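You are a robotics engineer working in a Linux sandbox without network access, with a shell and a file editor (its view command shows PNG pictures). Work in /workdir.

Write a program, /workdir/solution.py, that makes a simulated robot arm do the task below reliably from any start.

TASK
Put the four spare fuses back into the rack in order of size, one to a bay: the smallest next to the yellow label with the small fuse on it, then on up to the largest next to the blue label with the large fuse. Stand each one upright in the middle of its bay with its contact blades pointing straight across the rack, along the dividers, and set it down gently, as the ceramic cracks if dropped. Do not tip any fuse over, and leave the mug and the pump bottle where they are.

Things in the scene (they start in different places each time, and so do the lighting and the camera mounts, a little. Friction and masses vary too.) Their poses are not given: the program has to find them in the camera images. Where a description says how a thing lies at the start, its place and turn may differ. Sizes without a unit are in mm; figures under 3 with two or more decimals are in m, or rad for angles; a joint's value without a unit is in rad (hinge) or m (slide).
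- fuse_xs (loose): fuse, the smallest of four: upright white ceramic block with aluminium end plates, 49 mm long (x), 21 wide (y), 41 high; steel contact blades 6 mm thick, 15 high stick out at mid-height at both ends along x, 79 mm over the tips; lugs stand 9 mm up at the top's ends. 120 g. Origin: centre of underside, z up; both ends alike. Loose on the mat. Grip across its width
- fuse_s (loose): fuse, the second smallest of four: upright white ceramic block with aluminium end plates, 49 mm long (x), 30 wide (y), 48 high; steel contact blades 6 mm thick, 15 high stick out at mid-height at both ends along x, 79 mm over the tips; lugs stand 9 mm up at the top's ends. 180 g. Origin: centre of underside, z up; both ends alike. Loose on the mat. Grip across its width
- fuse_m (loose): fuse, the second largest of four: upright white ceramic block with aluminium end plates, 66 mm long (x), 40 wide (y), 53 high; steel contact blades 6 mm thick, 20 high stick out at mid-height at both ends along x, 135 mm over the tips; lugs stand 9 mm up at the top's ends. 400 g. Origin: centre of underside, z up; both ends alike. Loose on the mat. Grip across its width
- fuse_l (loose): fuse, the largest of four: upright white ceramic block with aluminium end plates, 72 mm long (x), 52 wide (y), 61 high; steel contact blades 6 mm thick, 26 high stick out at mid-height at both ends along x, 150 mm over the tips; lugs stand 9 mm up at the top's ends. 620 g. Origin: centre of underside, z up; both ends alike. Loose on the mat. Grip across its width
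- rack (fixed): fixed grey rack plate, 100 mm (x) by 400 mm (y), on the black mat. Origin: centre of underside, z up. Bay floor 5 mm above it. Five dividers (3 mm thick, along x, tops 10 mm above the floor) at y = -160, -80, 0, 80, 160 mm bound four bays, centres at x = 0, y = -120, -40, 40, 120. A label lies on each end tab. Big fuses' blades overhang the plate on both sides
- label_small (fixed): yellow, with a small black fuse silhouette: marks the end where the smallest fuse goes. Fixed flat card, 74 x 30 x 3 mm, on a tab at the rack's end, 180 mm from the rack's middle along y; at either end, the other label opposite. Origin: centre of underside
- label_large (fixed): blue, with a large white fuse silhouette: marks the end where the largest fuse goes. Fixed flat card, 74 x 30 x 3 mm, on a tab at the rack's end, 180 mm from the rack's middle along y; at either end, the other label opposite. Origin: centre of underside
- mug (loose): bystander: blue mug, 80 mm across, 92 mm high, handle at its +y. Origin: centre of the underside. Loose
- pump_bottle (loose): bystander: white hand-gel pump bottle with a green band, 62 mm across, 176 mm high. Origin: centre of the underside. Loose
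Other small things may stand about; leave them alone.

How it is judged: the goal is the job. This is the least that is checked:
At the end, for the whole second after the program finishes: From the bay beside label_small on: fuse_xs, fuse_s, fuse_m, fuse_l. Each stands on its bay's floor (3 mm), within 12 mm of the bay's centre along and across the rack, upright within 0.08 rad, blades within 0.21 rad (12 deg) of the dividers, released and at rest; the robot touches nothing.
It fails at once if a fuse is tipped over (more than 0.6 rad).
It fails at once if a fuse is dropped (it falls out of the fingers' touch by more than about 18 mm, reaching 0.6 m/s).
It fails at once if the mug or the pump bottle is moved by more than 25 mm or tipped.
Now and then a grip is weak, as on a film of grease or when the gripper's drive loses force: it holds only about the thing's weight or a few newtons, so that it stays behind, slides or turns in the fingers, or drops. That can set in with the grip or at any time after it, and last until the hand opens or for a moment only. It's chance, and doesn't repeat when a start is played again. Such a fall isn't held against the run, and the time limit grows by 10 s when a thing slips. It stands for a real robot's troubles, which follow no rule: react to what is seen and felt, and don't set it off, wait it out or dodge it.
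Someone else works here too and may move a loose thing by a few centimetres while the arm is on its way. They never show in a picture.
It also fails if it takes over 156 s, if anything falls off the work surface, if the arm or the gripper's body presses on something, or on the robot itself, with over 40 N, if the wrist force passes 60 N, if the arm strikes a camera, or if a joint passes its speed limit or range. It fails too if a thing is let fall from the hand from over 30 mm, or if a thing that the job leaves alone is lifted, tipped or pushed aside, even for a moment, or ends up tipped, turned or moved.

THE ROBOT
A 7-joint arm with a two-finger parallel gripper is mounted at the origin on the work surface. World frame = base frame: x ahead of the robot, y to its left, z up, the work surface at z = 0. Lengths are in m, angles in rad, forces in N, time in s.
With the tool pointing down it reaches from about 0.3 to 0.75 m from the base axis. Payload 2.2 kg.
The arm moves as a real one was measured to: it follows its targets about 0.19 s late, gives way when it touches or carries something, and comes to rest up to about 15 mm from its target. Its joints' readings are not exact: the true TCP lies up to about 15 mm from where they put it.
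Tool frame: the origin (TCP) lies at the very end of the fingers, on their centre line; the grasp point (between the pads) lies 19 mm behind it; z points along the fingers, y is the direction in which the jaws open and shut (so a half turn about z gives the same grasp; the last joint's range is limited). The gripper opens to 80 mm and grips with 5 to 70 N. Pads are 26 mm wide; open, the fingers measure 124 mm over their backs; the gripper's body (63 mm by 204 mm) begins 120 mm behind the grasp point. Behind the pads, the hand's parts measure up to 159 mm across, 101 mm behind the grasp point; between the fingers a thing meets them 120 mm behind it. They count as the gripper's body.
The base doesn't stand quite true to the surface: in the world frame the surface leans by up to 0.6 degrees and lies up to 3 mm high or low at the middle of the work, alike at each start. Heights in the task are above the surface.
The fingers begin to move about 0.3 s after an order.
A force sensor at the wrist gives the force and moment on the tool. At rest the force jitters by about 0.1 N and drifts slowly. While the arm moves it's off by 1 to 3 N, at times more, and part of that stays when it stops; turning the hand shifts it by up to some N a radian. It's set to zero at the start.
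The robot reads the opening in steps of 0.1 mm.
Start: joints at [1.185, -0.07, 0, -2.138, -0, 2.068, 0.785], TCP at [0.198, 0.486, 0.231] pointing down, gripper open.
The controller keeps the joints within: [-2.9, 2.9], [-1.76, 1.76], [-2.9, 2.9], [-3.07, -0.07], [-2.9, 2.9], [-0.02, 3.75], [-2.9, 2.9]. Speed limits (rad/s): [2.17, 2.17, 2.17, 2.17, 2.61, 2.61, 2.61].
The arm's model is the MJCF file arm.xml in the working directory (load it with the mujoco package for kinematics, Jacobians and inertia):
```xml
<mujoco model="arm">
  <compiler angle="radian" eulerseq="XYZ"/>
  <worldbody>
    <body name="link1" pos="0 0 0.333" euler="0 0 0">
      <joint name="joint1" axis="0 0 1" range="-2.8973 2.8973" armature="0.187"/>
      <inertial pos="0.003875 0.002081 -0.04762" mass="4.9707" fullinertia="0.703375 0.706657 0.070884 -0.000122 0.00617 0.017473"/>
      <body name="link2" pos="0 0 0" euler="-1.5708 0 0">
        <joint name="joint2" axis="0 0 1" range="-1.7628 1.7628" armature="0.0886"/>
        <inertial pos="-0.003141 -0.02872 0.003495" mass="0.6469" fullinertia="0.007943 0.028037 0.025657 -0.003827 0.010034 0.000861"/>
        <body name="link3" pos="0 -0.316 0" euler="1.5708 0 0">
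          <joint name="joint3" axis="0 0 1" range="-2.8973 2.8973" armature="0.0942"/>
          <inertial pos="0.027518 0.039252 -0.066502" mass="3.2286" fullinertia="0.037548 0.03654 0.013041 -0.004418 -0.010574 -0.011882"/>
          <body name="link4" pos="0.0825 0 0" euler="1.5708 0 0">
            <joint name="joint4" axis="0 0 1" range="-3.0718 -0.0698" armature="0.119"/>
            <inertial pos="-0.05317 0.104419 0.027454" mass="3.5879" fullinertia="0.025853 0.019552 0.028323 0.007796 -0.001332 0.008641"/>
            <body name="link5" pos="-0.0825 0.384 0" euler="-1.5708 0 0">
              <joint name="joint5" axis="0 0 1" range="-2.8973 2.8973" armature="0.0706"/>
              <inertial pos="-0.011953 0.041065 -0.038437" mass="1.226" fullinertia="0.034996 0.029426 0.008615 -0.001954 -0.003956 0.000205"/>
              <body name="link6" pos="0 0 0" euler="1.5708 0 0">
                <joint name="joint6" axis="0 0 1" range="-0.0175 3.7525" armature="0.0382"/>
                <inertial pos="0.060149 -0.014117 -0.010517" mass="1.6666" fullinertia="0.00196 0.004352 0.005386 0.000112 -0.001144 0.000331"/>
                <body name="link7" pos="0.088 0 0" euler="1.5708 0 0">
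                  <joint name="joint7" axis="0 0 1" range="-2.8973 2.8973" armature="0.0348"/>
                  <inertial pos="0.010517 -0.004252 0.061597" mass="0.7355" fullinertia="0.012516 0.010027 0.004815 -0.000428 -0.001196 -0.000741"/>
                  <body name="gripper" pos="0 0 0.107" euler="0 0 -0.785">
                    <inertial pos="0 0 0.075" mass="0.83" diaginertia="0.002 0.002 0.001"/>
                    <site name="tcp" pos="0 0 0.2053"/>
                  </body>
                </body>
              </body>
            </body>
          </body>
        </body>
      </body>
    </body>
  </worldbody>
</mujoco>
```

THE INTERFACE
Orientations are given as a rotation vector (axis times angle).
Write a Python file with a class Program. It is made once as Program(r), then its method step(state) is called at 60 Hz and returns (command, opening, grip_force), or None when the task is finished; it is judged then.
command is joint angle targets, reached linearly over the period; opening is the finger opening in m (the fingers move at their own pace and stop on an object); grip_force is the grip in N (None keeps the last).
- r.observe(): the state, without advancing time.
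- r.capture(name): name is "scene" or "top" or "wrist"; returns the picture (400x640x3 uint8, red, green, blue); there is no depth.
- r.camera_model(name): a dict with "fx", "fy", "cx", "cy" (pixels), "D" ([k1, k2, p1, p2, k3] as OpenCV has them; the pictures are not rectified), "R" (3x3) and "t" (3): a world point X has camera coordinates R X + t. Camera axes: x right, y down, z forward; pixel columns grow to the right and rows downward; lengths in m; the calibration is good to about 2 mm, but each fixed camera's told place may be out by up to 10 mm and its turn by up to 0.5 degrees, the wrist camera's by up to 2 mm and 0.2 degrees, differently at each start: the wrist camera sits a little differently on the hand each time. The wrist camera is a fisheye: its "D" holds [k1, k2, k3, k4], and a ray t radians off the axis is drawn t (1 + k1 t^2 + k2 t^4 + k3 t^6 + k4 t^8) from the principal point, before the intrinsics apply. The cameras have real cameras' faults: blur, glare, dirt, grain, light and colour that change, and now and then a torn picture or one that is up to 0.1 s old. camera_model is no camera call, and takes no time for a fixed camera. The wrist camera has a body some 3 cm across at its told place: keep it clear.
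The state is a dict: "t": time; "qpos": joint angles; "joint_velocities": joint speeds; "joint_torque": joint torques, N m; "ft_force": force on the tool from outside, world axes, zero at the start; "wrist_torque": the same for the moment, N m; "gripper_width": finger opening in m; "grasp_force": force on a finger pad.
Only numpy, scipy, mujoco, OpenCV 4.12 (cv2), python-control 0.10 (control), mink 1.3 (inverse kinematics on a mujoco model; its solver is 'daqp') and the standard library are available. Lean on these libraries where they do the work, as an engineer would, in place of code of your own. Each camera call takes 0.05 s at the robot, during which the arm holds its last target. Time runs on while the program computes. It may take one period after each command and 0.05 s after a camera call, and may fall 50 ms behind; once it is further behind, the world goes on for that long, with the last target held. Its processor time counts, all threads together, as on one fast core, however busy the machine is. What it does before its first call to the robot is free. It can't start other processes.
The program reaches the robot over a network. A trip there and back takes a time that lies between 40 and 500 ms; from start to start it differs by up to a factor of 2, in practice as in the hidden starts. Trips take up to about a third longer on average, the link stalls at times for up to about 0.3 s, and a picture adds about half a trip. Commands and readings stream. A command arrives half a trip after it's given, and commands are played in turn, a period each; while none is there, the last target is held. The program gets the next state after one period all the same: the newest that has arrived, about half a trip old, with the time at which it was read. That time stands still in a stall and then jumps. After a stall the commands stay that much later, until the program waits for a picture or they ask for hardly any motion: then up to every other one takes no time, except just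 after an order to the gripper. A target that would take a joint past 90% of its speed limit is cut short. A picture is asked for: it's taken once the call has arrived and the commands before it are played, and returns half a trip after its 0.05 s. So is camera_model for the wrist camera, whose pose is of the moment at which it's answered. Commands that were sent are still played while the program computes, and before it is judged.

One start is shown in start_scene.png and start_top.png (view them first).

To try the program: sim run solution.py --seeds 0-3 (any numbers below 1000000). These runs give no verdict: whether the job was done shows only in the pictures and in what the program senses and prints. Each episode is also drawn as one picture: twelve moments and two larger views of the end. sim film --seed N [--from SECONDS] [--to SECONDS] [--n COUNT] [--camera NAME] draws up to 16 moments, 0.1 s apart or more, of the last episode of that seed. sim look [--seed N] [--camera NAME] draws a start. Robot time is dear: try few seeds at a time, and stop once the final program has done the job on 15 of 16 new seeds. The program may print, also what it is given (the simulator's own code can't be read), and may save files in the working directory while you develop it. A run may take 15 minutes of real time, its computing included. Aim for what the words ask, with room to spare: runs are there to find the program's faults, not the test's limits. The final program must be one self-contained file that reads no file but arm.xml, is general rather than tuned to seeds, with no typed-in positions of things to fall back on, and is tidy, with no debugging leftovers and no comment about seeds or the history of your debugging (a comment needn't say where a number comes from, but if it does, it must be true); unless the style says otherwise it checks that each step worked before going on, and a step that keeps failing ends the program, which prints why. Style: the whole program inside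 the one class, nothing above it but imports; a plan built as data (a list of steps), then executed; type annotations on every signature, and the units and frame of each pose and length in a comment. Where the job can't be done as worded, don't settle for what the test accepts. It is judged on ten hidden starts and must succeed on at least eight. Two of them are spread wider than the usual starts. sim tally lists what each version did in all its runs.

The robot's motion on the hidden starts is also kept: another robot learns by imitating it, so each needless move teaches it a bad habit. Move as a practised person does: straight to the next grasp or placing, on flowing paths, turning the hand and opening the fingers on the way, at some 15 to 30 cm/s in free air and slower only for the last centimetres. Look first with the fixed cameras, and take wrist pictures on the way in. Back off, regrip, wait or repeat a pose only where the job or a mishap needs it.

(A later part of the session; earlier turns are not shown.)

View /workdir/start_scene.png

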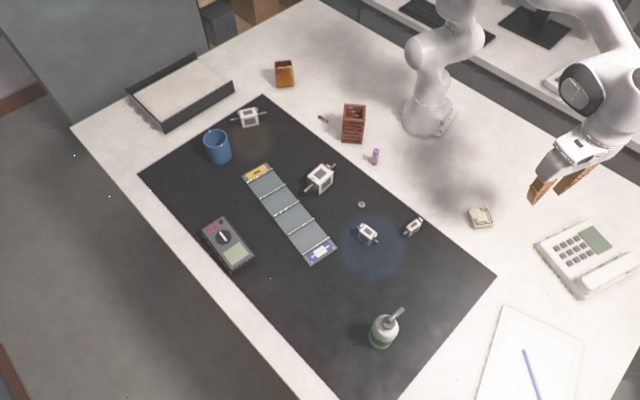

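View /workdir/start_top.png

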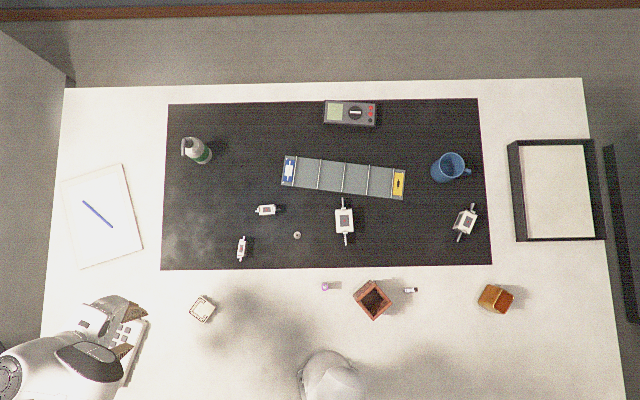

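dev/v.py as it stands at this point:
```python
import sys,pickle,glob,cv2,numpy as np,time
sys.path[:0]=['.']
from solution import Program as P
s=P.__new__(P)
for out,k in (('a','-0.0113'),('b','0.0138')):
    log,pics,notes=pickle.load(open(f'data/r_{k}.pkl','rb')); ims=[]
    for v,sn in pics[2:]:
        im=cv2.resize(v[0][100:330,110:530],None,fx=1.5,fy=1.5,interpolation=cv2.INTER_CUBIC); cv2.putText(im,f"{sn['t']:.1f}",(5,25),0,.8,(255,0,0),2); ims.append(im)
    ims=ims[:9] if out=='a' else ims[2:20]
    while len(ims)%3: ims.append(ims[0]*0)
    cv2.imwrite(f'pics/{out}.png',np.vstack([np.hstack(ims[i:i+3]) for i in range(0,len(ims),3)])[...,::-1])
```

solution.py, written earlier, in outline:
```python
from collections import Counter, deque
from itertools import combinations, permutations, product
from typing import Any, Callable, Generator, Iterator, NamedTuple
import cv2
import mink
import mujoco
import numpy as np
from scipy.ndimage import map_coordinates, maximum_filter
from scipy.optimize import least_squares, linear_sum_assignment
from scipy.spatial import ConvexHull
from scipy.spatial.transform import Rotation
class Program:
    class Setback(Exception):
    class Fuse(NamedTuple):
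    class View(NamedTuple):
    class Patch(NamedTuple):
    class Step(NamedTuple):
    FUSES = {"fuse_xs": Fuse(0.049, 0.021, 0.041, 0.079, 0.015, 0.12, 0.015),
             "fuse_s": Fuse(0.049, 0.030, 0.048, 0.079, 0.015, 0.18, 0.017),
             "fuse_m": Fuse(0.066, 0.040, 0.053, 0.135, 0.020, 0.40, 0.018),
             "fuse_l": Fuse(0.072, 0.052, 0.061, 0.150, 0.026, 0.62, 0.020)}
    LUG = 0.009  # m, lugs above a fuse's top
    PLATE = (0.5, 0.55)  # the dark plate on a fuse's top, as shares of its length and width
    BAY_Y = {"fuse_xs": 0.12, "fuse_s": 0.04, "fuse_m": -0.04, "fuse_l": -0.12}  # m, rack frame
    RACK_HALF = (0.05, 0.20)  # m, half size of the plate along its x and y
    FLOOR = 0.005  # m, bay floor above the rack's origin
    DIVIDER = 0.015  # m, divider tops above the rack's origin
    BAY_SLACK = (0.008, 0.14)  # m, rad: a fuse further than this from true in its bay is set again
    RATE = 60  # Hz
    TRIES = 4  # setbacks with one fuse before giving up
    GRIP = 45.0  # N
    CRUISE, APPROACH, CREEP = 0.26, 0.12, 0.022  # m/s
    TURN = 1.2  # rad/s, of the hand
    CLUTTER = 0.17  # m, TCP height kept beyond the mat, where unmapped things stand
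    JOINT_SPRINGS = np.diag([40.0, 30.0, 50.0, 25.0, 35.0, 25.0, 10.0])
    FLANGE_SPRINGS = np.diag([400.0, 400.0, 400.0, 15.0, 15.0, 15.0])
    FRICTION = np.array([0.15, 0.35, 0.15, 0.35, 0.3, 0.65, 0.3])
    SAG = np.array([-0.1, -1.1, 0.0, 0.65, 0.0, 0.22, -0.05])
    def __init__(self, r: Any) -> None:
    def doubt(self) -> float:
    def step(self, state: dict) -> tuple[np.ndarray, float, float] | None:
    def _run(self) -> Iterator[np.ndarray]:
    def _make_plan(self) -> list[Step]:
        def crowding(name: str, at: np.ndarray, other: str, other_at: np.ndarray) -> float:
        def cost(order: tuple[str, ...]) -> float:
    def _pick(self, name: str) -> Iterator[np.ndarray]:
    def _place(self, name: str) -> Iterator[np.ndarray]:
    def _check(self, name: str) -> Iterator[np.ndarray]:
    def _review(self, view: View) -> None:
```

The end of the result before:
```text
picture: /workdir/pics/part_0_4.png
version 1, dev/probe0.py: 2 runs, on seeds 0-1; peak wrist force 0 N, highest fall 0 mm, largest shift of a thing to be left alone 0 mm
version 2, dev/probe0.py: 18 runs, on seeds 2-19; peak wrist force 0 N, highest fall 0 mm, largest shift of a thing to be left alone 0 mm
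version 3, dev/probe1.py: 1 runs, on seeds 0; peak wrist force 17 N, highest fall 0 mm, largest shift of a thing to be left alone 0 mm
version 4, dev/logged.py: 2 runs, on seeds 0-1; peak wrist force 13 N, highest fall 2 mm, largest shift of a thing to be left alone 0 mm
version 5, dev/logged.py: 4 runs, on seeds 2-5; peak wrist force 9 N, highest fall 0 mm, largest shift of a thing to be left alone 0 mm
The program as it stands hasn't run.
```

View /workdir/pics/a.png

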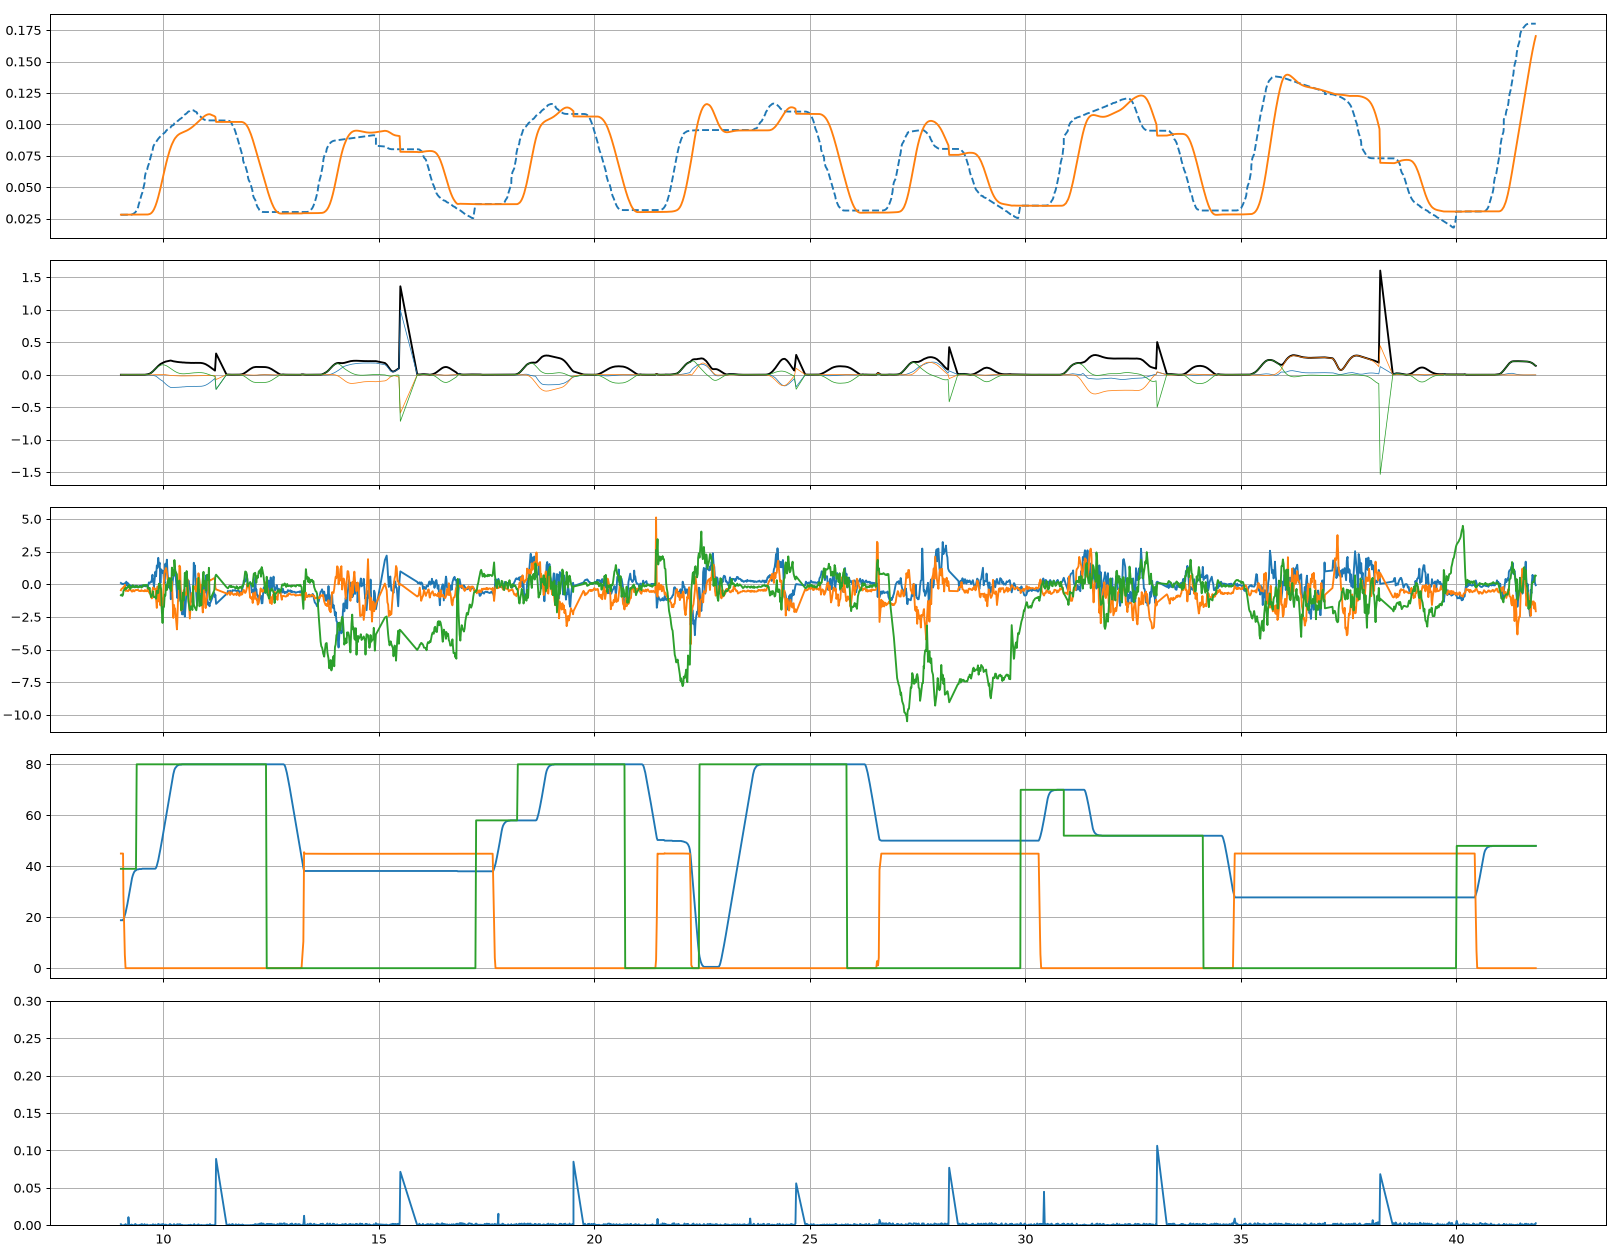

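```bash
cd /workdir; cat > dev/v.py <<'E'
import sys,pickle,glob,cv2,numpy as np,time,mujoco,mink
sys.path[:0]=['.']
from solution import Program as P
cv2.setNumThreads(1); np.set_printoptions(precision=2,suppress=True,linewidth=200)
s=P.__new__(P); pk=[]; s.note=lambda *a:pk.append(a[2]) if a[0]=='dot' else None
rng=np.random.default_rng(0)
for i,f in enumerate(sorted(glob.glob('data/p0_*'))):
    d=pickle.load(open(f,'rb')); V=[P.View(d[n][0],d[n+'_m'],False) for n in ('top','scene')]
    s._survey(*V); ref=s.fuses; pk.clear()
    for n in ref: s._find_dot(V[0],n,ref[n],.006)
    a=np.array(pk); pk.clear()
    patches=[s._flatten(v,np.r_[s.mat.mean(0),.05],tuple(np.ptp(s.mat,axis=0)/2+.06),.003) for v in V]; out=[]
    for sh in (.025,.05):
        m=s.mat-np.sign(s.mat-s.mat.mean(0))*sh
        try: fu=s._find_fuses(patches,m,s.rack); sc,pr=s.dbg; out.append((round(min(sc[p] for p in pr),2),round(max(np.linalg.norm(fu[n][:2]-ref[n][:2]) for n in ref),3)))
        except P.Setback: out.append('fail')
    print(i,a,[tuple(map(float,o)) if o!='fail' else o for o in out],'edge dist',round(min(cv2.pointPolygonTest(s.mat.astype(np.float32),tuple(p[:2]),True) for p in ref.values()),3))
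# false dots in wrist pictures
fal=[]
for f in glob.glob('data/r_*.pkl')+glob.glob('data/old/r_*.pkl'):
    log,pics,notes=pickle.load(open(f,'rb'))
    for v,sn in pics[2:]:
        s.fuses=sn['fuses']
        for k in range(6):
            g=np.r_[sn['hand'][:2]+rng.uniform(-.15,.15,2),0.01,0,0,0]
            if min(np.linalg.norm(g[:2]-p[:2]) for p in [sn['hand'],*s.fuses.values()])>.08: pk.clear(); s._find_dot(P.View(*v),'fuse_s',g,.035); fal+=pk
print(len(fal),np.percentile(fal,[50,80,90,95,98,99,100])*100)
class R:
    def observe(s): return d['state']
    def camera_model(s,n): return pickle.load(open(sorted(glob.glob('data/p0_*'))[0],'rb'))['wrist_m']
p=P(R())
for pitch in (0,-.4,.4):
  for z in (.02,.1,.18): ok=[r for r in np.arange(.24,.9,.01) if p._reachable(np.array([r,0,z,0,pitch,0]))]; print(pitch,z,round(min(ok),2),round(max(ok),2),len(ok))
E
OMP_NUM_THREADS=1 python dev/v.py; grep -h ' dot ' data/r_*.txt | awk '{print $4}' | sort -n | head -8 | tr '\n' ' '
```

View /workdir/pics/part_0_4.png

```text
0 [0.27 0.16 0.22 0.24] [(0.66, 0.573), 'fail'] edge dist 0.051
1 [0.23 0.21 0.25 0.12] [(0.67, 0.004), 'fail'] edge dist 0.051
2 [0.27 0.2  0.24 0.28] [(0.83, 0.0), (0.72, 0.535)] edge dist 0.057
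3 [0.25 0.23 0.19 0.23] [(0.87, 0.0), (0.85, 0.003)] edge dist 0.111
4 [0.27 0.24 0.24 0.27] [(0.85, 0.0), (0.85, 0.0)] edge dist 0.132
5 [0.2  0.14 0.17 0.21] [(0.85, 0.0), (0.81, 0.003)] edge dist 0.091
6 [0.25 0.31 0.23 0.31] [(0.86, 0.0), (0.68, 0.52)] edge dist 0.063
7 [0.33 0.31 0.26 0.31] [(0.88, 0.0), (0.82, 0.0)] edge dist 0.09
8 [0.27 0.25 0.21 0.25] [(0.72, 0.003), 'fail'] edge dist 0.076
9 [0.2  0.19 0.18 0.13] [(0.67, 0.628), 'fail'] edge dist 0.048
10 [0.1  0.12 0.18 0.17] [(0.76, 0.003), (0.71, 0.558)] edge dist 0.069
11 [0.27 0.24 0.19 0.17] [(0.86, 0.0), (0.66, 0.0)] edge dist 0.073
12 [0.3  0.21 0.22 0.16] [(0.81, 0.0), 'fail'] edge dist 0.081
13 [0.29 0.23 0.21 0.22] [(0.82, 0.0), (0.73, 0.633)] edge dist 0.078
14 [0.31 0.23 0.24 0.25] [(0.89, 0.0), (0.89, 0.0)] edge dist 0.096
15 [0.28 0.21 0.24 0.23] [(0.86, 0.0), (0.78, 0.0)] edge dist 0.087
16 [0.2  0.31 0.23 0.24] [(0.87, 0.0), (0.86, 0.0)] edge dist 0.105
17 [0.26 0.28 0.22 0.31] [(0.88, 0.0), (0.79, 0.454)] edge dist 0.072
18 [0.17 0.22 0.21 0.22] [(0.88, 0.0), (0.83, 0.0)] edge dist 0.078
19 [0.23 0.14 0.28 0.25] [(0.77, 0.0), (0.66, 0.534)] edge dist 0.081
257 [ 1.2   2.8   3.7   4.6   5.39  6.74 33.5 ]
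0 0.02 0.33 0.8 48
0 0.1 0.31 0.8 50
0 0.18 0.26 0.78 53
-0.4 0.02 0.43 0.89 47
-0.4 0.1 0.44 0.89 46
-0.4 0.18 0.42 0.89 48
0.4 0.02 0.24 0.67 44
0.4 0.1 0.24 0.67 44
0.4 0.18 0.24 0.65 42
0.08 0.143 0.145 0.151 0.157 0.163 0.171 0.172
```

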